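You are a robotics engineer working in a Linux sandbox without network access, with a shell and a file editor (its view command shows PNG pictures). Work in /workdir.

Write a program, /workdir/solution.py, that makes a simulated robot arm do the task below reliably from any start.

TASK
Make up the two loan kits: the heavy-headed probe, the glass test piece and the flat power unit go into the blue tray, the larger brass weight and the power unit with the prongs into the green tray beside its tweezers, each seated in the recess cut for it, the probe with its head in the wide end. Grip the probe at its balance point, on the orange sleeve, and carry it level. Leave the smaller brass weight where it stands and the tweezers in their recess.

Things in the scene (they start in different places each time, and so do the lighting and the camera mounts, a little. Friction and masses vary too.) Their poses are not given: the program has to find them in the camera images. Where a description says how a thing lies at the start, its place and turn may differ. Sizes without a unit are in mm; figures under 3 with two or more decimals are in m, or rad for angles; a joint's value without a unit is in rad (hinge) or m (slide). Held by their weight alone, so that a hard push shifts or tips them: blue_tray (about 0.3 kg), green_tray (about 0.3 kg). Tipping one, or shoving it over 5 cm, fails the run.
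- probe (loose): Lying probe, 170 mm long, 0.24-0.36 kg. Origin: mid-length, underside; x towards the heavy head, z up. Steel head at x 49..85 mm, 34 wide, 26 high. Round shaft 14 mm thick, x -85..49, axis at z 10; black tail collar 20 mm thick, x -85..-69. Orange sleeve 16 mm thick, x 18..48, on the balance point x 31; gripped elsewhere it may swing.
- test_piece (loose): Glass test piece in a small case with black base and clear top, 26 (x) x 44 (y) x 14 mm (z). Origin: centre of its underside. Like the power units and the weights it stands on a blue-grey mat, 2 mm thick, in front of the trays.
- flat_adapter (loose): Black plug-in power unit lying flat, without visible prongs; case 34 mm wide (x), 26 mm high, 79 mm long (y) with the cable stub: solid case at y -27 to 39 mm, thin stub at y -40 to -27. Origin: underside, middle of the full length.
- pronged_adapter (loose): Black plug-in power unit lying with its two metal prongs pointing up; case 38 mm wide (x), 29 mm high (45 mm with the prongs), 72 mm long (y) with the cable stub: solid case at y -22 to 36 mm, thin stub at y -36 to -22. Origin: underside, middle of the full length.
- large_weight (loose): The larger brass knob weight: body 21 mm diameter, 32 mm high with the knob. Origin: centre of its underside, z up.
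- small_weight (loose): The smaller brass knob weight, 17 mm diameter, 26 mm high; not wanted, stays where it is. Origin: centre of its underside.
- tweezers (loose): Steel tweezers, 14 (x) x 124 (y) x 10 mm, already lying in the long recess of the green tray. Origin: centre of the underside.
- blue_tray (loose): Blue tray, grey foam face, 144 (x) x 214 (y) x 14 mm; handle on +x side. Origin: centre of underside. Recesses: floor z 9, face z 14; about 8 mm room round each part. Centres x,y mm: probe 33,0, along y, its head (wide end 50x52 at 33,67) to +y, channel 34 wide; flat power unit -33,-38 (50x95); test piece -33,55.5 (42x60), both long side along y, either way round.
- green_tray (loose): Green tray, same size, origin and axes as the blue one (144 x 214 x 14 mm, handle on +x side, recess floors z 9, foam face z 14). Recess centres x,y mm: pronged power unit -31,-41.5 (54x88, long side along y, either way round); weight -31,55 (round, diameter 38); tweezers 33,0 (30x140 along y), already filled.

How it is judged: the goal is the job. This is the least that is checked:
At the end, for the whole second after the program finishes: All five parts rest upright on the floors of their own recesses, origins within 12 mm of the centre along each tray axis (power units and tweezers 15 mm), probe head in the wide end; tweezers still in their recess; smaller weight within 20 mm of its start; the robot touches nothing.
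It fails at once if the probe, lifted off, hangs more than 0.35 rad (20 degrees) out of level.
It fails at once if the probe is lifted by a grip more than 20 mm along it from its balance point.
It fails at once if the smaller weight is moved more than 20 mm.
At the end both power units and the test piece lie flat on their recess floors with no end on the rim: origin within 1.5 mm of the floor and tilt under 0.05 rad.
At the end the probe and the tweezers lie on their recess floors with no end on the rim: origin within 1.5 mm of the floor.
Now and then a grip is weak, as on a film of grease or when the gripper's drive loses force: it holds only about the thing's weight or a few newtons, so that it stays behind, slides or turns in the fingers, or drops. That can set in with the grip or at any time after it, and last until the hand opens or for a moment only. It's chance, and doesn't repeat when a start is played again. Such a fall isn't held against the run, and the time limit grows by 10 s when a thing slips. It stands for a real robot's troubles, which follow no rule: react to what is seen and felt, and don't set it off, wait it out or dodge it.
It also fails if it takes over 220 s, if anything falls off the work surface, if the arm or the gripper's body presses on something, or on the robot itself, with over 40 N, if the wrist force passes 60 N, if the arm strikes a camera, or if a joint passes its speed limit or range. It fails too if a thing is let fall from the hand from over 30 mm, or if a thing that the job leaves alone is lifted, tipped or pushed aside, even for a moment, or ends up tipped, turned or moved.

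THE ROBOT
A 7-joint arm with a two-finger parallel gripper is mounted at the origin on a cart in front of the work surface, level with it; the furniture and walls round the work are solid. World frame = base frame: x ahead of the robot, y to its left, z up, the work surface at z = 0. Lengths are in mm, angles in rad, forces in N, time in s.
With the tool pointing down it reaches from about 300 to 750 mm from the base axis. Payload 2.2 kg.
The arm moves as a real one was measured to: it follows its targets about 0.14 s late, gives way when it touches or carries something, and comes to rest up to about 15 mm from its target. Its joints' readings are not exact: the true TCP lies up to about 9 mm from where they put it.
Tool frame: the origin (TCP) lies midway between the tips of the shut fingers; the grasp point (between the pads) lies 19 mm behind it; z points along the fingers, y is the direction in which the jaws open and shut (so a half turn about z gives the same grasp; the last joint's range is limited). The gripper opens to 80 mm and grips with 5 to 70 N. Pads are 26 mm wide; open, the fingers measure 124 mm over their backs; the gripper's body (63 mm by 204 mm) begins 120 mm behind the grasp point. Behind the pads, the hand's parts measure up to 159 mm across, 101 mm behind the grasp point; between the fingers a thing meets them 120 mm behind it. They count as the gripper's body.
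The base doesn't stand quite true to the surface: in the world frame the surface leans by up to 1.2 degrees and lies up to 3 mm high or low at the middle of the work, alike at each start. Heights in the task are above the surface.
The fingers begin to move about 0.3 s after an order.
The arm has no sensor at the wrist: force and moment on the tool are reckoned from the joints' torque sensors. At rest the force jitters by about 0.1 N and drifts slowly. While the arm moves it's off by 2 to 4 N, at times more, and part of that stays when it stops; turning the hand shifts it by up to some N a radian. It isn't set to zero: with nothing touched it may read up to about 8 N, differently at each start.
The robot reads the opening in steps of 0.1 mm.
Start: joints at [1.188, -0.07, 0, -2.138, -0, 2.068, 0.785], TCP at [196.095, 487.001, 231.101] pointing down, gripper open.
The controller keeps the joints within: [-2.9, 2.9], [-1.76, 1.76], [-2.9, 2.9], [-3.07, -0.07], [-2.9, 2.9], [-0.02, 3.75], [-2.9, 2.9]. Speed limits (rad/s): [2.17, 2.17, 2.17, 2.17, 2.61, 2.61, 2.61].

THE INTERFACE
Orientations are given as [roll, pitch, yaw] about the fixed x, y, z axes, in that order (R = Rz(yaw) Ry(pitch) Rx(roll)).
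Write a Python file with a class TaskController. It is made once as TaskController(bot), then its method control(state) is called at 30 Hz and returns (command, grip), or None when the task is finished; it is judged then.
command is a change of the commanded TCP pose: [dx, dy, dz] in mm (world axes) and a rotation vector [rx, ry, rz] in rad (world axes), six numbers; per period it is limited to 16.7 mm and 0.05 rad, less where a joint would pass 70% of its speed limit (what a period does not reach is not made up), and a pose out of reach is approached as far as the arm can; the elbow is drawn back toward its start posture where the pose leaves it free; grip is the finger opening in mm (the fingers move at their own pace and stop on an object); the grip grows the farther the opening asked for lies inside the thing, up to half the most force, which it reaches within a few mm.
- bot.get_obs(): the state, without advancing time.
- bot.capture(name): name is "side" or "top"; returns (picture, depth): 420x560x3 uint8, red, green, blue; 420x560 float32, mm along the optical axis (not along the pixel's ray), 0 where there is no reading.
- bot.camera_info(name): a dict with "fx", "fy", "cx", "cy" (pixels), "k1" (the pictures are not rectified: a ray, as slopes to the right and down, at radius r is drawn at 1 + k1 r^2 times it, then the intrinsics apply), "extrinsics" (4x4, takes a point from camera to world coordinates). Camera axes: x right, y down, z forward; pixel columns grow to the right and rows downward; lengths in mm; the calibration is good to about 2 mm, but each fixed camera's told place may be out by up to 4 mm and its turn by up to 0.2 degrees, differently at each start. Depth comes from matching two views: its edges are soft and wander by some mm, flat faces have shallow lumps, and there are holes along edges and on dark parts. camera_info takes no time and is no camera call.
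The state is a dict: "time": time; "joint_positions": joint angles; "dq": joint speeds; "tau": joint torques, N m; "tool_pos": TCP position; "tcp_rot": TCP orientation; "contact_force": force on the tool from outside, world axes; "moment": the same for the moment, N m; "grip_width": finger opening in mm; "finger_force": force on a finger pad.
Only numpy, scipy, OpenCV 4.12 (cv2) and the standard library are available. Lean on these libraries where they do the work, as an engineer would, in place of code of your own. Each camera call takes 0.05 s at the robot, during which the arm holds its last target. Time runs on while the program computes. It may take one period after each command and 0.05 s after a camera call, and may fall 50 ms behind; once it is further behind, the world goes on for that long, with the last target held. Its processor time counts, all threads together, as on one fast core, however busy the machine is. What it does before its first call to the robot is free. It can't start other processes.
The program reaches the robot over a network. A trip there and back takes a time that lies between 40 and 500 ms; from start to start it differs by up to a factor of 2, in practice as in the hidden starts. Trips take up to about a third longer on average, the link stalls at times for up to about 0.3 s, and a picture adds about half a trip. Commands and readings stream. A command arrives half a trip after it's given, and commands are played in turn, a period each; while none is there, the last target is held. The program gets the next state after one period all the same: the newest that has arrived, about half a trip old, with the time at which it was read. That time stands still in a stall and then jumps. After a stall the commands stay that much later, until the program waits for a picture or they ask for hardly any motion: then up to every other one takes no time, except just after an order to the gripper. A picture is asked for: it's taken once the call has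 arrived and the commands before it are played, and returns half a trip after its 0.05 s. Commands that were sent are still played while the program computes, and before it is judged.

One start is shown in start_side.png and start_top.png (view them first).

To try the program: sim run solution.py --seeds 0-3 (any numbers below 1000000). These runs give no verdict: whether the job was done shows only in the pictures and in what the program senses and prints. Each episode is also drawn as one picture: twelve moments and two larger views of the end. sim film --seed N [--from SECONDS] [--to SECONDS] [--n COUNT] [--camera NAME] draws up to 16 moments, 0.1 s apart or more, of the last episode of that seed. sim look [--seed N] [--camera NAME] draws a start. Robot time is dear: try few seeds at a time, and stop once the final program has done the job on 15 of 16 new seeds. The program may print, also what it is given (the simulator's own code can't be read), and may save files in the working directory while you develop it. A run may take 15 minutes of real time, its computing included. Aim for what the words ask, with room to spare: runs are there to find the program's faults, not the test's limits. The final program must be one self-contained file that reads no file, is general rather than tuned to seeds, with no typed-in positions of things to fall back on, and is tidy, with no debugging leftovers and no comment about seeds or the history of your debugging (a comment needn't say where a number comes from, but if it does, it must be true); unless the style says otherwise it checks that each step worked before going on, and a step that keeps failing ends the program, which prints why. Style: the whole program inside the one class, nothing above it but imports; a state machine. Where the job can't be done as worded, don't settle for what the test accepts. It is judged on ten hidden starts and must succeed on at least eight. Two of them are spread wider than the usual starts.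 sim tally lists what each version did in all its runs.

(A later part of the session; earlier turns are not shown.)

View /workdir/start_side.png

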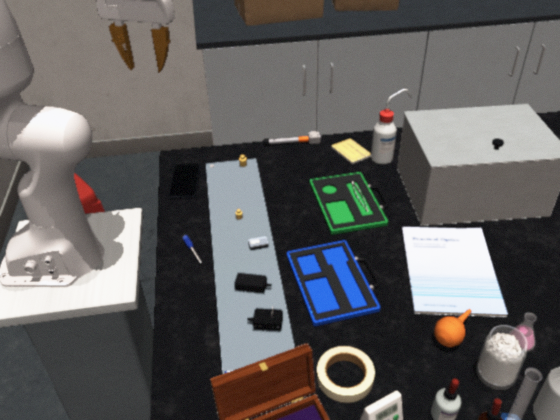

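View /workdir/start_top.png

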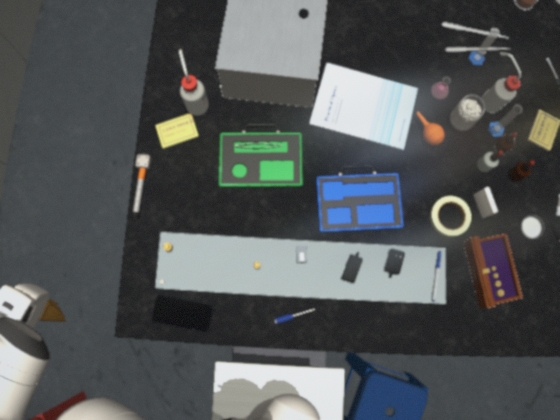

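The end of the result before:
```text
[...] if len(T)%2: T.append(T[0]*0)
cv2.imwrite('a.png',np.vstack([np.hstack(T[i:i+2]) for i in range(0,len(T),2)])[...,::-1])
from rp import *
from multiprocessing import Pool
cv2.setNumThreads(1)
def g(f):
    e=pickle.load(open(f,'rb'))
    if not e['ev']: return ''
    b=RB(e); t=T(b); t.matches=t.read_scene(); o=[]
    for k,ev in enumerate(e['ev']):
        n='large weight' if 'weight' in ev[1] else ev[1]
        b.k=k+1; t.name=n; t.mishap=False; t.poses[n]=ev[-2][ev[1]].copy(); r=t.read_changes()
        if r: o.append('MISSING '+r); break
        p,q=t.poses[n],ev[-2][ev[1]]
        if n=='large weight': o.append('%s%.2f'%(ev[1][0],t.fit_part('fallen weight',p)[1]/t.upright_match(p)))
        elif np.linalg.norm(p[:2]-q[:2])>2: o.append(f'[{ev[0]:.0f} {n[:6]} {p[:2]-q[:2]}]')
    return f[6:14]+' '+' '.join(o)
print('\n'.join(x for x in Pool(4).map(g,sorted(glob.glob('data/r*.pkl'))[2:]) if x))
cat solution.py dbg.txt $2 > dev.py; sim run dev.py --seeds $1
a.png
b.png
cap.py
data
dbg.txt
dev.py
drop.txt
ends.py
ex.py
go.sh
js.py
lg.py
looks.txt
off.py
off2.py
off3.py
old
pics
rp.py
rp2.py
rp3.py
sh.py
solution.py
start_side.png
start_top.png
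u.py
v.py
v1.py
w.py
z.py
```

View /workdir/a.png

```bash
cd /workdir && sed -n 286,560p solution.py
```

```bash
cd /workdir && sed -n 560,782p solution.py; cat rp.py dbg.txt
```

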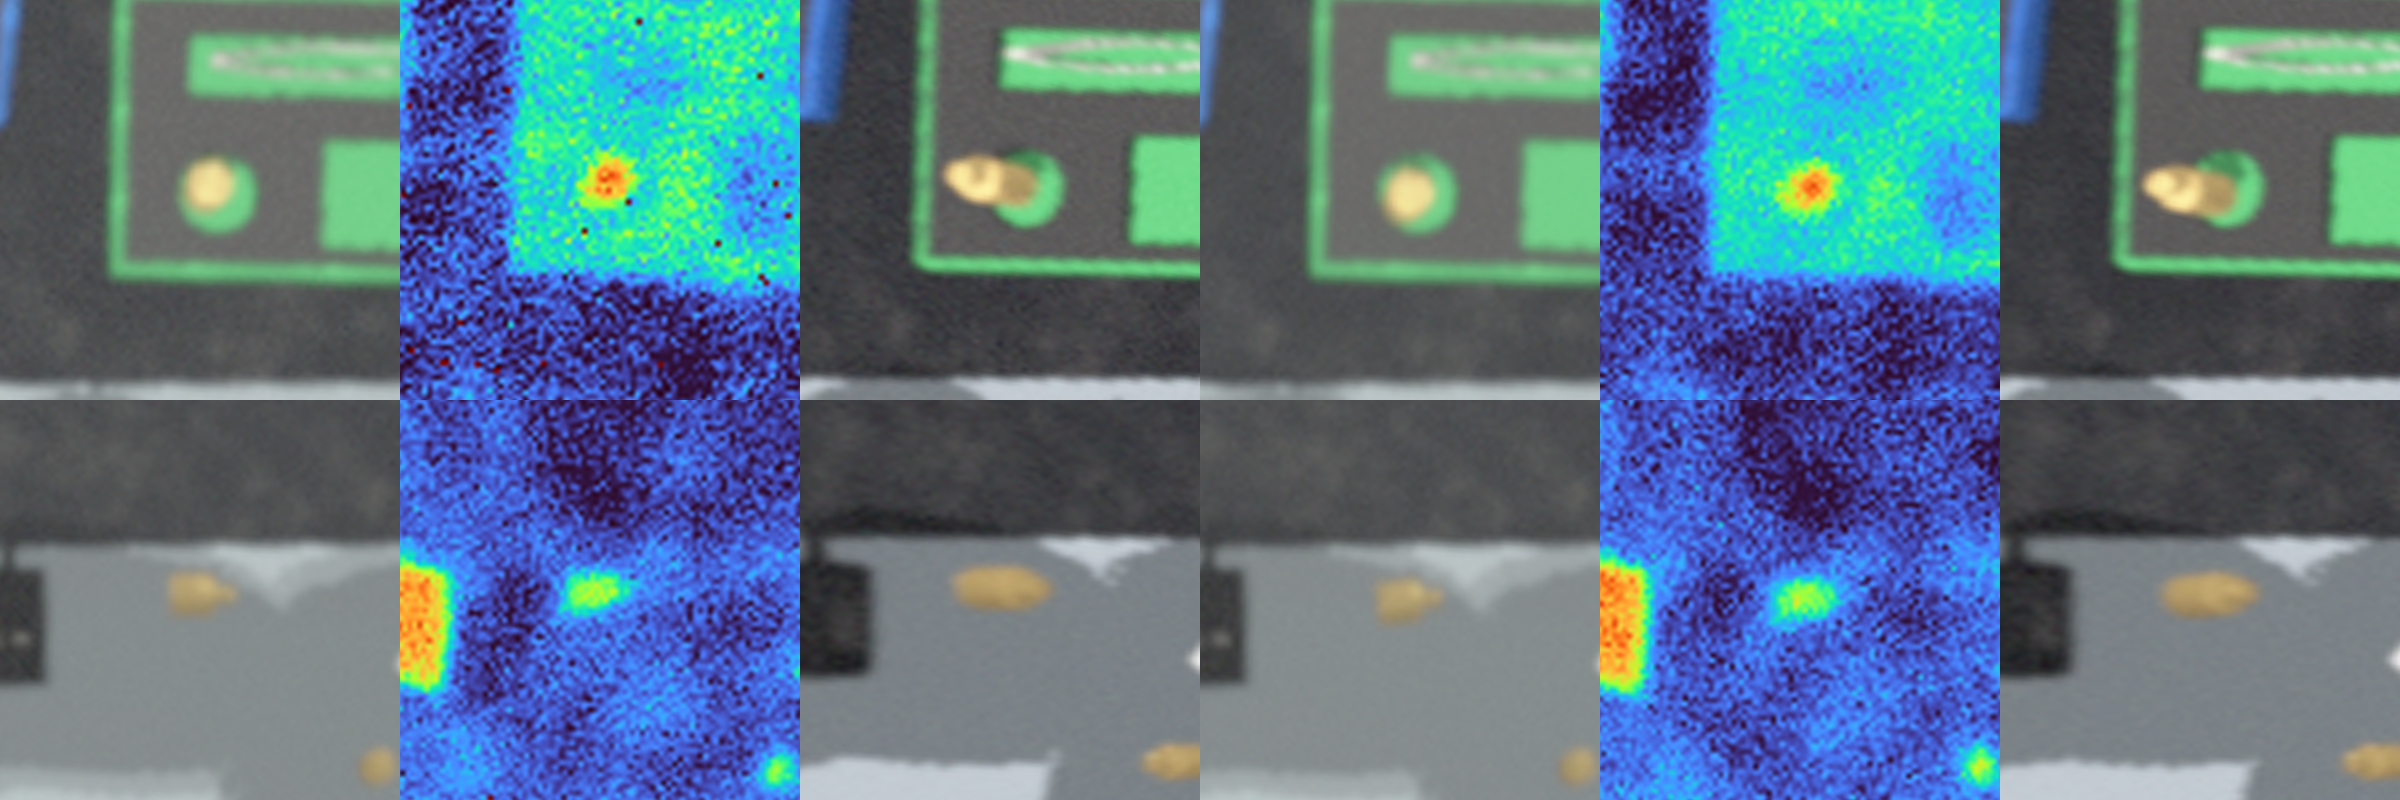

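```text
        """Images with values from 0 to 1 that say how much each pixel looks like a material."""
        picture = picture.astype(np.float32)
        height, xy = self.heights(camera, depth)
        on_mat = (self.read_map(self.mat_depth, xy) > 4) & (np.abs(height) < 10)
        level = picture[on_mat].mean(axis=1)
        mat = np.median(picture[on_mat][level > 0.85 * np.percentile(level, 90)], axis=0)    # where it is lit
        red, green, blue = np.moveaxis(picture * (185 / mat.mean()), -1, 0).astype(np.float32)
        mat_red = mat[0] * 185 / mat.mean()
        ground = cv2.medianBlur(np.where(on_mat, red, mat_red).clip(0, 255).astype(np.uint8), 41).astype(np.float32)
        exposure = 220 / np.maximum(red, 130)       # makes up for shadows
        cues = {
            "blue": (blue - red - 20) / 130,
            "green": (green - np.maximum(red, blue) - 5) / 85,
            "orange": (red - green - 10) * exposure / 100,
            "brass": (np.minimum(red, green) - blue + 10 - 2 * (red - green - 55).clip(0)) * exposure / 100,
            "bright": (red - 60) / 140,
            "pale": (np.minimum(red, blue) - 40) / 130,
            "white": (red - np.maximum(ground, 0.92 * mat_red) - 3 - 2 * (red - blue - 20).clip(0)) / 45,
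            "dark": (140 - np.maximum(green, blue)) / 90,
            "tall": height / 30,
        }
        cues["tall dark"] = cues["dark"].clip(0, 1) * (height - 10) / 16
        self.cues[camera] = {name: cue.clip(0, 1) for name, cue in cues.items()}
        self.cues[camera]["height"] = height
        return height, xy

    # ------------------------------------------------------------------ matching

    def edge_weights(self, outline, points, step, blur):
        """Weights that are positive just inside the outline and negative just outside it."""
        inside = (0.5 - self.distance(outline, points) / step).clip(0, 1)
        weights = inside - ndimage.gaussian_filter(inside, blur / step)
        return weights / np.sum(weights * inside)

    def search(self, looks, base, allowed, turns):
        """Best pose of a thing among the allowed cells, at the map's resolution."""
        window = ndimage.find_objects(ndimage.maximum_filter(allowed, 25).astype(int))[0]
        grid, allowed = self.grid[window], allowed[window]
        views = [self.sample(camera, self.cues[camera][cue], grid, base + height)
                 for camera, cue, _, height, _ in looks]
        points = self.square(max(self.span(look[2]) for look in looks) + 14, self.CELL)
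        best, best_pose = -np.inf, None
        for yaw in np.arange(turns) * 2 * np.pi / turns:
            local = self.to_local(np.array([0, 0, yaw]), points)
            score = sum(cv2.filter2D(view, -1, weight * self.edge_weights(outline, local, self.CELL, 6),
                                     borderType=cv2.BORDER_REPLICATE)
                        for view, (_, _, outline, _, weight) in zip(views, looks))
            cell = np.unravel_index(np.argmax(np.where(allowed, score, -np.inf)), score.shape)
            if score[cell] > best:
                best, best_pose = score[cell], np.r_[grid[cell], yaw]
        return best_pose

    def refine(self, looks, base, pose):
        """The best pose near the given one, and how well it matches (1 is perfect)."""
        layers = []
        for camera, cue, outline, height, weight in looks:
            points = self.square(self.span(outline) + 12, 1.5)
            weights = self.edge_weights(outline, points, 1.5, 4)
            keep = np.abs(weights) > 0.02 * weights.max()
            layers.append((camera, self.cues[camera][cue], points[keep], base + height,
                           weight * weights[keep]))

        def cost(trial):
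            return -sum(self.sample(camera, cue, self.to_map(trial / scale, points), height) @ weights
                        for camera, cue, points, height, weights in layers)

        scale = np.array([1, 1, max(self.span(look[2]) for look in looks)])
        start = pose * scale
        fit = optimize.minimize(cost, start, method="Nelder-Mead", options=dict(
            initial_simplex=np.vstack([start, start + 2 * np.eye(3)]), xatol=0.1, fatol=1e-3))
        return fit.x / scale, -fit.fun / sum(look[4] for look in looks)

    def tray_looks(self, colour):
        return [("top", colour, self.RECESSES[colour], (self.FLOOR + self.FACE) / 2, 1.0)]

    def rim_looks(self, colour):
        rim = [(-72, -67, -107, 107), (67, 72, -107, 107), (-72, 72, -107, -102), (-72, 72, 102, 107)]
        return [("top", colour, rim, self.FACE - 1, 1.0)]

    def find_tray(self, colour):
        tinted = self.sample("top", self.cues["top"][colour], self.grid, self.FACE) > 0.3
        labels, count = ndimage.label(ndimage.binary_fill_holes(ndimage.binary_closing(tinted, iterations=5)))
        if not count:
            return np.zeros(3), 0.0
        patch = labels == 1 + np.argmax(np.bincount(labels.ravel())[1:])
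        centre, (a, b), angle = cv2.minAreaRect(self.grid[patch].astype(np.float32))
        yaw = np.radians(angle) + (np.pi / 2 if a > b else 0)
        return max((self.refine(self.tray_looks(colour), 0, np.r_[centre, self.wrap(yaw + turn)])
                    for turn in (0, np.pi)), key=lambda fit: fit[1])

    def align_side_camera(self):
        """Fit side_warp so that both cameras put the mat's edges and the recesses alike."""
        inside = {colour: self.gap(self.FOAM, pose) < -2 for colour, pose in self.trays.items()}
        near_mat = self.mat_depth > -16
        clutter = np.zeros_like(near_mat)
        views = {}
        for camera, cues in self.cues.items():
            view = self.sample(camera, cues["pale"], self.grid, self.MAT) * near_mat
            for colour in inside:
                view += self.sample(camera, cues[colour], self.grid, (self.FLOOR + self.FACE) / 2) \
                    * ndimage.binary_dilation(inside[colour], iterations=8)
            views[camera] = view.astype(np.float32)
            clutter |= self.sample(camera, cues["height"], self.grid, self.MAT) > 11
        mask = (self.mat_depth > -12) & (self.mat_depth < 14) & ~ndimage.binary_dilation(clutter, iterations=5)
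        mask |= inside["blue"] | inside["green"]
        warp = np.eye(2, 3, dtype=np.float32)
        for blur in (15, 3):
            match, warp = cv2.findTransformECC(
                views["side"], views["top"], warp, cv2.MOTION_AFFINE,
                (cv2.TERM_CRITERIA_COUNT | cv2.TERM_CRITERIA_EPS, 30, 1e-5), mask.astype(np.uint8), blur)
        warp = cv2.invertAffineTransform(warp).astype(float)
        linear, origin = warp[::-1, 1::-1], self.grid[0, 0]
        self.side_warp = np.c_[linear, origin - linear @ origin + warp[::-1, 2] * self.CELL]
        return match

    def vacant(self, name):
        """Cells that none of the other parts lies on."""
        free = np.ones(self.grid.shape[:2], bool)
        for other, pose in self.poses.items():
            if other != name:
                free &= self.gap(self.PARTS[other]["outline"], pose) > 10
        return free

    def on_bare_bench(self, name, pose):
        """Whether it is a black power unit on the black bench, which shows only by its height."""
        if name not in self.POWER_UNITS:
            return False
        points = self.to_map(pose, self.body_points(name)[::60])
        return np.mean([self.support(point) > 0 for point in points]) < 0.2

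    def match_part(self, name, starts):
        """The best pose and match of a part near any of the starting poses."""
        looks, base = self.PARTS[name]["looks"], self.support(starts[0][:2])
        if self.on_bare_bench(name, starts[0]):
            looks = looks[1:]
        return max((self.refine(looks, base, np.r_[start[:2], self.wrap(start[2])]) for start in starts),
                   key=lambda fit: fit[1])

    def fit_part(self, name, pose):
        """Refine a part's pose, trying it other ways round too."""
        starts = [pose]
        if name in self.POWER_UNITS:
            starts.append(np.r_[self.to_map(pose, (13, 0)), pose[2] + np.pi])
        if name == "fallen weight" or self.on_bare_bench(name, pose):
            starts += [pose + (0, 0, turn) for turn in np.arange(1, 8) * np.pi / 4]
        if name == "test piece":
            starts += [np.r_[self.to_map(pose, (shift, 0)), pose[2] + np.pi] for shift in (0, 15)]
        return self.match_part(name, starts)

    def find_part(self, name, region):
        """Pose and match of a part in the region; the match is 0 if it can't be there."""
        region = region & self.reachable & self.vacant(name)
        if name in self.POWER_UNITS:
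            tall = self.sample("top", self.cues["top"]["tall dark"], self.grid, 24)
            region &= ndimage.uniform_filter(tall, 11) > 0.4
        if not region.any():
            return np.zeros(3), 0.0
        turns = {"large weight": 1, "small weight": 1, "probe": 48}.get(name, 24)
        return self.fit_part(name, self.search(self.PARTS[name]["looks"], self.MAT, region, turns))

    def brass_size(self, pose):
        """Size of a weight from the brass both cameras see, relative to a large one standing there."""
        sizes = []
        for camera, info in self.cameras.items():
            eye = info["extrinsics"][:3, 3]
            slant = (pose[:2] - eye[:2]) / eye[2]
            points = self.square(40, 1.0)
            along = (points @ slant / (slant @ slant)).clip(-16, 16)
            close = np.linalg.norm(points - along[..., None] * slant, axis=-1) < 17
            brass = self.sample(camera, self.cues[camera]["brass"], points[close] + pose[:2], self.MAT + 14)
            area = np.sum(brass > 0.45 * np.percentile(brass, 90) + 0.55 * np.percentile(brass, 15))
            sizes.append(area / (np.pi * 10.5 ** 2 + 21 * 24 * np.linalg.norm(slant)))
        return np.mean(sizes)

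    def swap(self, first, second):
        self.poses[first], self.poses[second] = self.poses[second], self.poses[first]

    def read_scene(self):
        """Find the surface, mat, trays and parts. Returns the match of each."""
        shots = {camera: self.shoot(camera, 2) for camera in self.cameras}
        self.plane = np.mean([self.fit_plane(camera, shots[camera][1]) for camera in shots], axis=0)
        self.find_mat(*shots["top"])
        self.make_cues("side", *shots["side"])
        relief = self.make_cues("top", *shots["top"])
        self.first_side_picture = shots["side"][0]
        matches = {}
        for colour in self.RECESSES:
            self.trays[colour], matches[colour + " tray"] = self.find_tray(colour)
        self.side_warp = np.eye(2, 3)
        matches["view of the side camera"] = self.align_side_camera()
        self.poses = {}
        pens = self.find_pens()
        on_mat = (self.mat_depth > -20) & ~ndimage.binary_dilation(pens, iterations=5)
        (flat, pronged), large, small = self.POWER_UNITS, "large weight", "small weight"
        for name in ("probe", flat, pronged, large, small, "test piece"):
            region = self.mat_depth < 10 if name == "probe" else on_mat
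            self.poses[name], matches[name] = self.find_part(name, region)
        crossed = {flat: self.fit_part(flat, self.poses[pronged]), pronged: self.fit_part(pronged, self.poses[flat])}
        if crossed[flat][1] + crossed[pronged][1] > matches[flat] + matches[pronged]:
            for name in crossed:
                self.poses[name], matches[name] = crossed[name]
        if self.brass_size(self.poses[small]) > self.brass_size(self.poses[large]):
            self.swap(large, small)
            for name in (large, small):
                self.poses[name], matches[name] = self.fit_part(name, self.poses[name])
        self.map_clutter(*relief, pens)
        self.first_poses, self.first_heights = dict(self.poses), self.height_map()
        return matches

    def find_pens(self):
        """Cells on the mat that a pen may cover: a white barrel hardly shows, so it is the line of a blue cap."""
        blue = self.sample("top", self.cues["top"]["blue"], self.grid, self.MAT + 5)
        labels, count = ndimage.label((blue > 0.25) & (self.mat_depth > 4))
        pens = np.zeros(blue.shape, bool)
        for index in range(1, count + 1):
            cap = self.grid[labels == index].astype(np.float32)
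            if len(cap) > 30 and min(cv2.minAreaRect(cap)[1]) < 18:
                dx, dy, x, y = cv2.fitLine(cap, cv2.DIST_L2, 0, 0.01, 0.01).ravel()
                pens |= self.gap([(-120, 120, -6, 6)], np.array([x, y, np.arctan2(dy, dx)])) < 0
        return pens & (self.mat_depth > 0)

    def height_map(self):
        return ndimage.uniform_filter(self.sample("top", self.cues["top"]["height"], self.grid, self.FACE), 5)

    def map_clutter(self, height, xy, pens):
        """Map layer with the height of everything that is neither a part nor a tray."""
        cells = np.rint((xy - self.grid[0, 0]) / self.CELL).astype(int)
        keep = np.all((cells >= 0) & (cells < self.grid.shape[:2]), axis=-1) & (height < 260)
        relief = np.zeros(self.grid.shape[:2], np.float32)
        np.maximum.at(relief, tuple(cells[keep].T), height[keep])
        relief = ndimage.median_filter(ndimage.grey_closing(relief, 3), 5)
        relief[(relief < 10) | (self.mat_depth > -10) & (relief < 60)] = 0
        relief[pens & (relief == 0)] = 12
        relief[~self.vacant(None)] = 0
        known = [(self.PARTS["probe"]["outline"], self.poses["probe"])]
        for outline, pose in known + [(self.TRAY, pose) for pose in self.trays.values()]:
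            relief[(self.gap(outline, pose) < 22) & (relief < 60)] = 0
        self.clutter = relief

    def read_changes(self):
        """Find the trays and parts again. Returns the name of one that can't be found, if any."""
        for camera in self.cameras:
            self.make_cues(camera, *self.shoot(camera, 2 if self.mishap else 1))
        for colour, last in self.trays.items():
            pose, match = max((self.refine(self.rim_looks(colour), 0, start)
                               for start in (last, self.find_tray(colour)[0])), key=lambda fit: fit[1])
            if match < self.POOR_MATCH:
                return colour + " tray"
            pose[2] = last[2] + self.wrap(pose[2] - last[2], np.pi)
            if np.linalg.norm((pose - last) * (1, 1, 100)) > 1.5:
                self.trays[colour] = pose
        if self.name == "fallen weight":
            self.rename("fallen weight", "large weight")
        risen = (self.height_map() - self.first_heights > 6) & (ndimage.maximum_filter(self.clutter, 17) == 0)
        risen = ndimage.maximum_filter(ndimage.binary_opening(risen, iterations=2), 9)
        for name in sorted(self.poses, key=lambda other: other != self.name):
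            last = self.poses[name]
            pose, match = self.match_part(name, [last])
            if name == self.name or match < 0.8 * self.matches[name]:
                known = [last, self.first_poses[name]]
                close = np.min([np.linalg.norm(self.grid - p[:2], axis=-1) for p in known], axis=0) < 25
                pose, match = self.find_part(name, risen | close)
                if match < self.POOR_MATCH:
                    return name
            self.poses[name], self.matches[name] = pose, match
        if self.name == "large weight" and self.mishap:
            pose, match = self.fit_part("fallen weight", self.poses["large weight"])
            if match > 0.92 * self.upright_match(self.poses["large weight"]):
                self.rename("large weight", "fallen weight")
                self.poses["fallen weight"] = pose
        return None

    def rename(self, old, new):
        self.poses[new], self.matches[new], self.name = self.poses.pop(old), self.matches[old], new
```

```text

    def upright_match(self, pose):
        """How well the large weight, standing there, explains what the top camera sees."""
        eye = self.cameras["top"]["extrinsics"][:3, 3]
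        slant = (pose[:2] - eye[:2]) / eye[2]
        return max(self.refine([("top", "brass", [(0, 0, 10.5), (*(-side * slant), 10.5)], 23, 1.0)],
                               self.support(pose[:2]), np.r_[pose[:2], 0])[1] for side in (0, 8, 16, 23))

    def find_tips(self, near, height):
        """Map position of the shut finger tips, which touch the surface with their backs to the camera."""
        bearing = near - self.cameras["side"]["extrinsics"][:2, 3]
        frame = np.r_[near, np.arctan2(bearing[1], bearing[0])]
        ground = np.array([np.median(self.sample("side", self.first_side_picture[..., c],
                                                 near + self.square(8, 2), height)) for c in range(3)])
        # This mix of the colour channels is blind to the ground, lit or shaded.
        mix = self.FINGER_COLOUR - ground * (self.FINGER_COLOUR @ ground) / (ground @ ground)
        cue = self.shoot("side", 1)[0] @ mix / (self.FINGER_COLOUR @ mix)
        step = 0.5
        points, kernel_points = self.square(50, step), self.square(26, step)
        view = self.sample("side", cue, self.to_map(frame, points), height)
        view = (view / max(np.percentile(view[np.abs(points).max(axis=-1) < 35], 95), 0.25)).clip(-0.2, 1.2)
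        kernel = self.edge_weights([(-self.TIP_THICKNESS, 99, -13, 13)], kernel_points, step, 3)
        score = cv2.filter2D(view, -1, kernel * (kernel_points[..., 0] < 16))
        score[np.abs(points).max(axis=-1) > 24] = -np.inf
        best = np.unravel_index(np.argmax(score), score.shape)
        return self.to_map(frame, points[best]), score[best]

    # ------------------------------------------------------------------ map and arm

    def fit_touches(self):
        """Fit the affine correction from the map to the arm's readings, keeping its slopes small."""
        touches = np.array(self.touches)
        xy = touches[:, :2]
        self.pivot = xy.mean(axis=0)
        errors = touches[:, 2:] - np.c_[xy, self.plane_z(xy)]
        design = np.vstack([np.c_[xy - self.pivot, np.ones(len(xy))], 40 * np.eye(2, 3)])
        self.correction = np.linalg.lstsq(design, np.vstack([errors, np.zeros((2, 3))]), rcond=None)[0]

    def to_arm(self, xy, height):
        """The arm's reading when the tips are at this map point and height above the surface."""
        point = np.r_[xy, self.plane_z(xy) + height]
        if self.touches:
            point += np.r_[xy - self.pivot, 1] @ self.correction
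        return point

    def hand_on_map(self):
        """The hand's map pose and the tips' height above the surface, from the arm's readings."""
        reading = np.array(self.obs["tool_pos"])
        xy = 2 * reading[:2] - self.to_arm(reading[:2], 0)[:2]
        yaw = self.yaw + self.wrap(self.obs["tcp_rot"][2] - self.yaw)
        return np.r_[xy, yaw], reading[2] - self.to_arm(xy, 0)[2]

    # ------------------------------------------------------------------ planning

    def slot_pose(self, name):
        """Where a part is to go; for the fallen weight, a free place on the mat to stand it up."""
        if name == "fallen weight":
            free = ndimage.distance_transform_edt(self.obstacles(name) == 0) * self.CELL
            score = free.clip(None, 70) - 0.05 * np.abs(self.grid[..., 1]) + 0.1 * self.grid[..., 0]
            return np.r_[self.best_cell(np.where(self.mat_depth > 35, score, -np.inf)), np.pi / 2]
        part = self.PARTS[name]
        tray = self.trays[part["tray"]]
        return np.r_[self.to_map(tray, part["slot"]), tray[2] + np.pi / 2]

    def body_points(self, name, margin=0.0):
        """Points that cover a part's outline, grown by the margin."""
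        outline = self.PARTS[name]["outline"]
        points = self.square(self.span(outline) + margin, 1.0 if margin == 0 else 5.0)
        return points[self.distance(outline, points) <= margin]

    def room_left(self, name):
        """Smallest gap between a part and the wall of its recess; negative if it reaches past it."""
        part, pose, slot = self.PARTS[name], self.poses[name], self.slot_pose(name)
        backwards = name == "probe" and np.cos(pose[2] - slot[2]) < 0
        if name == "fallen weight" or backwards or np.linalg.norm(pose[:2] - slot[:2]) > 10:
            return -np.inf
        tray = self.trays[part["tray"]]
        return -self.gap(self.RECESSES[part["tray"]], tray, self.to_map(pose, self.body_points(name))).max()

    def obstacles(self, name):
        """Map layer with the height of everything but the named part."""
        layer = self.clutter.copy()
        for pose in self.trays.values():
            layer[self.gap(self.TRAY + [(72, 98, -50, 50)], pose) < 0] = self.FACE
        for other, pose in self.poses.items():
            if other != name:
                part = self.PARTS[other]
                layer[self.gap(part["outline"], pose) < 1] = self.support(pose[:2]) + part["height"]
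        return layer

    def hand_clearance(self, hand, tips, lean):
        """Distance from the gripper's body to the tall clutter."""
        tall = self.clutter > 90
        points = np.c_[self.grid[tall] - hand[:2], self.clutter[tall] - tips]
        x, y, z = np.abs(self.attitude(hand[2], lean).inv().apply(points)).T
        return min(np.linalg.norm(np.c_[x - 32, y - reach, start - z].clip(0), axis=1).min(initial=99)
                   for reach, start in ((102, 139), (80, 120)))

    def finger_clearance(self, hand, tips, opening, layer):
        """Distance from the open fingers, which thicken upwards, to what stands around them."""
        close = (layer > tips - 1.5) & (np.abs(self.grid - hand[:2]).max(axis=-1) < 90)
        x, y = np.abs(self.to_local(hand, self.grid[close])).T
        back = opening / 2 + (4 + 0.45 * (layer[close] - tips)).clip(4, 22)
        return np.hypot((x - 13).clip(0), (y - back).clip(0)).min(initial=99)

    @staticmethod
    def wrist_angle(xy, yaw):
        """About where the last joint stands with the tool pointing down."""
        return np.pi / 4 + np.arctan2(xy[1], xy[0]) - yaw

    def plan_grip(self, name):
        """The grip with the most room round the hand and the least turning."""
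        part, pose, slot = self.PARTS[name], self.poses[name], self.slot_pose(name)
        layer = self.obstacles(name)
        base = self.support(pose[:2])
        levels = [base + part["tips"][0]]
        by_tray = min(self.gap(self.TRAY, tray, pose[:2]) for tray in self.trays.values()) < 45
        if by_tray and levels[0] < self.FACE + 2 <= base + part["tips"][1]:
            levels.append(self.FACE + 2)    # with the tips above the tray's face
        is_round = name == "large weight"
        if is_round:
            pose = np.r_[pose[:2], 0]
        period = 2 * np.pi if name == "probe" else np.pi
        options = []
        for turn in np.arange(-2, 3) * np.pi if not is_round else np.arange(-6, 13) * np.pi / 12:
            hand = np.r_[self.to_map(pose, (part["hold"], 0)), pose[2] + turn]
            if abs(self.wrist_angle(hand, hand[2])) > self.WRIST_RANGE:
                continue
            grips = [(min(self.finger_clearance(hand, tips, part["width"] + 2 * play, layer), play),
                      part["width"] + 2 * play, tips) for tips in levels for play in (12, 10, 8, 6, 4)]
            clear, opening, tips = max(grips, key=lambda grip: grip[0] - 0.3 * grip[2])
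            spins = [0.0] if is_round else self.wrap(slot[2] - pose[2], period) + period * np.arange(-1, 2)
            for spin in spins:
                end = np.r_[self.to_map(np.r_[slot[:2], pose[2] + spin], (part["hold"], 0)), hand[2] + spin]
                wrist = max(abs(self.wrist_angle(p, p[2])) for p in (hand, end))
                # Where the wrist can't turn all the way, the part is laid down askew and taken again.
                short = max(wrist - self.WRIST_RANGE, 0)
                spin += short * np.sign(self.wrist_angle(end, end[2]))
                # The probe's sleeve is round, so the hand may lean away from tall things.
                for roll in (0, 0.1, -0.1, 0.2, -0.2) if name == "probe" else (0,):
                    lean = (roll, 0)
                    body = min(self.hand_clearance(hand, tips, lean),
                               self.hand_clearance(end, self.FLOOR + part["tips"][0], lean))
                    cost = (abs(spin) + 0.2 * abs(hand[2] - self.yaw) + 20 * abs(roll) + 0.3 * tips
                            + 3 * max(wrist - 2.3, 0) + 10 * (short > 0) + 30 * short
                            + 0.5 * max(20 - body, 0) + max(10 - clear, 0))
                    options.append(dict(cost=cost, hand=hand, base=base, tips=tips, opening=opening, spin=spin,
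                                        lean=lean, clear=clear))
        return min(options, key=lambda option: option["cost"])

    @staticmethod
    def bezier(points, share):
        share = np.asarray(share)[..., None]
        return ((1 - share) ** 3 * points[0] + 3 * (1 - share) ** 2 * share * points[1]
                + 3 * (1 - share) * share ** 2 * points[2] + share ** 3 * points[3])

    def plan_carry(self, start, end):
        """The bend of the way that lets the part be carried lowest, and that height."""
        layer = self.obstacles(self.name)
        body = self.to_map(self.in_hand, self.body_points(self.name, 14))
        shares = np.linspace(0, 1, 60)
        options = []
        for leave in (0, 100, 200, 300, -120):
            for arrive in (0, -100, -200):
                bend = np.array([[leave, 0, 0], [arrive, 0, 0]])
                way = self.bezier(self.handles(start, end, bend), shares)
                radius = np.linalg.norm(way[:, :2], axis=1)
                if leave and not (radius.min() > 330 and radius.max() < 740):
                    continue
                top = self.read_map(layer, np.array([self.to_map(pose, body) for pose in way])).max()
                options.append((max(top, self.FACE) + 0.03 * (abs(leave) + abs(arrive)), top, bend))
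        _, top, bend = min(options, key=lambda option: option[0])
        return bend, max(top, self.FACE) + self.CARRY_GAP

    @staticmethod
    def handles(start, end, bend):
        return start, (2 * start + end) / 3 + bend[0], (start + 2 * end) / 3 + bend[1], end

    def touch_spots(self):
        """Free places to touch: towards both ends of the mat, and one recess in each tray."""
        free = ndimage.distance_transform_edt(self.obstacles(None) == 0) * self.CELL
        free = np.minimum(free, self.mat_depth + 10)
        # The side camera looks along +y, so the ground in front of and behind the tips must be free too.
        free = ndimage.minimum_filter(free, (1, 21)).clip(None, 38)
        mat = self.grid[self.mat_depth > 0]
        spots = []
        for share in (85, 25):
            wish = np.array([np.median(mat[:, 0]), np.percentile(mat[:, 1], share)])
            score = free - 0.1 * np.linalg.norm(self.grid - wish, axis=-1)
            spots.append((self.best_cell(score), self.MAT))
        recesses = [self.slot_pose(name)[:2] for name in self.POWER_UNITS]
        return spots + [(xy, self.FLOOR) for xy in sorted(recesses, key=lambda xy: xy[1])]

    # ------------------------------------------------------------------ motion

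    @staticmethod
    def attitude(yaw, lean):
        """The tool pointing down, then leant about the pads' width (lean[0]) and the jaws' axis (lean[1])."""
        return Rotation.from_euler("xyz", [np.pi + lean[0], lean[1], yaw])

    def adopt_reading(self):
        """Take the arm's present pose to be the commanded one."""
        self.sent_pos = np.array(self.obs["tool_pos"], float)
        self.sent_rot = Rotation.from_euler("xyz", self.obs["tcp_rot"])

    def send(self, position, rotation):
        """The command that takes the commanded pose to this one."""
        command = np.r_[position - self.sent_pos, (rotation * self.sent_rot.inv()).as_rotvec()]
        self.sent_pos, self.sent_rot = np.array(position, float), rotation
        return command

    def wait(self, seconds):
        until = self.obs["time"] + seconds
        while self.obs["time"] < until:
            yield np.zeros(6)

    def glide(self, goal, yaw=None, lean=None, speed=450, bend=np.zeros((2, 3)), stop=None):
        """Move the commanded pose smoothly to the goal. Returns False if stop() cut it short."""
        yaw = self.yaw if yaw is None else yaw
        lean = self.lean if lean is None else np.array(lean, float)
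        start, start_yaw, start_lean = self.sent_pos, self.yaw, self.lean
        trim = (self.sent_rot * self.attitude(start_yaw, start_lean).inv()).as_rotvec()
        handles = self.handles(start, np.array(goal, float), bend)
from off import *
import sys
class RB:
    def __init__(s,e): s.e=e; s.k=0; s.S={c:[x for x in e['shots'] if x[2]==c and x[1]!='calibrate'] for c in('top','side')}
    def camera_info(s,c): return s.e['info'][c]
    def capture(s,c): x=s.S[c][s.k]; return x[3],np.nan_to_num(x[4])
    def get_obs(s): return {'time':0}
if __name__=='__main__':
  for f in sorted(glob.glob('data/r*.pkl'))[2:]:
    e=pickle.load(open(f,'rb')); b=RB(e); t=T(b); t.matches=t.read_scene(); o=[]
    def sc(): p=t.poses['large weight']; q,m=t.fit_part('fallen weight',p); return '%.2f/%.2f(%.1f)'%(t.upright_match(p),m,q[2])
    o.append(sc())
    for k,ev in enumerate(e['ev']):
        b.k=k+1; t.name=ev[1]; t.mishap=False; t.poses[t.name]=ev[-2][t.name].copy(); r=t.read_changes()
        if r: o.append('MISSING '+r)
        if t.name=='large weight': o.append(sc())
    print(f,*o,np.array([t.room_left(n) for n in t.poses if n!='small weight']),np.array([t.refine(t.rim_looks(c),0,t.trays[c])[1] for c in t.trays]))


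import pickle, time, os
np.set_printoptions(precision=2,suppress=True,linewidth=200)
Base=TaskController
class TaskController(Base):
    def __init__(s,bot):
        super().__init__(bot); s.log=[]; s.shots=[]; s.last=None; s.tag='%d'%(time.time()*1000%1e8); s.ev=[]
    def shoot(s,c,n):
        r=super().shoot(c,n); s.shots.append((s.obs['time'],s.state,c,r[0].astype(np.uint8),r[1].astype(np.float32))); return r
    def control(s,st):
        try: r=super().control(st)
        except Exception:
            import traceback; print(traceback.format_exc()); r=None
        s.log.append((dict(st),s.sent_pos.copy(),s.state,s.opening,getattr(s,'name',None),s.yaw))
        if r is None or st['time']>218 and not getattr(s,'sv',0):
            s.sv=1
            print('tag',s.tag,'tries',list(s.tries.values()))
            pickle.dump(dict(log=s.log,shots=s.shots,info=s.cameras,touches=s.touches,ev=s.ev,plane=s.plane,warp=s.side_warp),open('/workdir/data/r%s.pkl'%s.tag,'wb'))
        return r
    def find_tips(s,xy,h):
        r=super().find_tips(xy,h); p=s.obs['tool_pos']
        s.tt=getattr(s,'tt','')+f"{(p-s.to_arm(r[0],h)).round(1)} m={r[1]:.2f} "; return r
    def state_calibrate(s):
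        r=yield from super().state_calibrate(); s.say('touch '+s.tt); return r
    def descend(s,goal,*a,**k):
        t=s.obs['time']; r=yield from super().descend(goal,*a,**k)
        s.dtxt=f"{s.obs['time']-t:.1f}s {r} err={s.pose_error(goal).round(1)}"; return r
    def state_grip(s):
        r=yield from super().state_grip(); p=s.plan
        s.say(f"GRIP {s.name} {p['hand']} spin {p['spin']:.1f} lean {p['lean']} clr {p['clear']:.0f} {s.dtxt} w={s.held_width:.1f} f={s.obs['finger_force']:.0f} tips={s.tips:.1f}"); return r
    def state_seat(s):
        r=yield from super().state_seat(); s.say(f"  seat h={s.carry_height-s.tips:.0f} {s.dtxt}"); return r
    def state_release(s):
        L=[l[0] for l in s.log[-400:] if l[2] in('lift','carry','seat') and l[4]==s.name]
        if L and (min(l['finger_force'] for l in L)<25 or np.ptp([l['grip_width'] for l in L])>1): s.say('  WEAK '+' '.join('%.1f/%.0f'%(l['grip_width'],l['finger_force']) for l in L[::8] if abs(l['grip_width']-L[0]['grip_width'])>.3 or l['finger_force']<25)[:70])
        r=yield from super().state_release(); s.exp=s.poses[s.name].copy(); return r
    def read_changes(s):
        old={c:p.copy() for c,p in s.trays.items()}; op={c:p.copy() for c,p in s.poses.items()}
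        r=super().read_changes(); n=s.name; sl=s.slot_pose(n); p=s.poses[n]; op.setdefault(n,op.get('large weight',op.get('fallen weight'))); op={k:v for k,v in op.items() if k in s.poses}
        s.ev.append((s.obs['time'],n,op[n],s.plan,{c:p.copy() for c,p in s.trays.items()},{c:p.copy() for c,p in s.poses.items()},dict(s.matches)))
        mv={k:round(float(np.linalg.norm(s.poses[k][:2]-op[k][:2])),1) for k in op if k!=n and np.linalg.norm(s.poses[k][:2]-op[k][:2])>1.5}
        mv.update({c:(s.trays[c]-old[c]).round(1) for c in old if np.linalg.norm((s.trays[c]-old[c])[:2])>1})
        s.say(f"  RES {n} d={(p[:2]-sl[:2]).round(1)} dd={(p[:2]-op[n][:2]).round(1)} yaw={s.wrap(p[2]-sl[2],np.pi):.3f} room={s.room_left(n):.1f} m={s.matches[n]:.2f} {mv}"); return r
```

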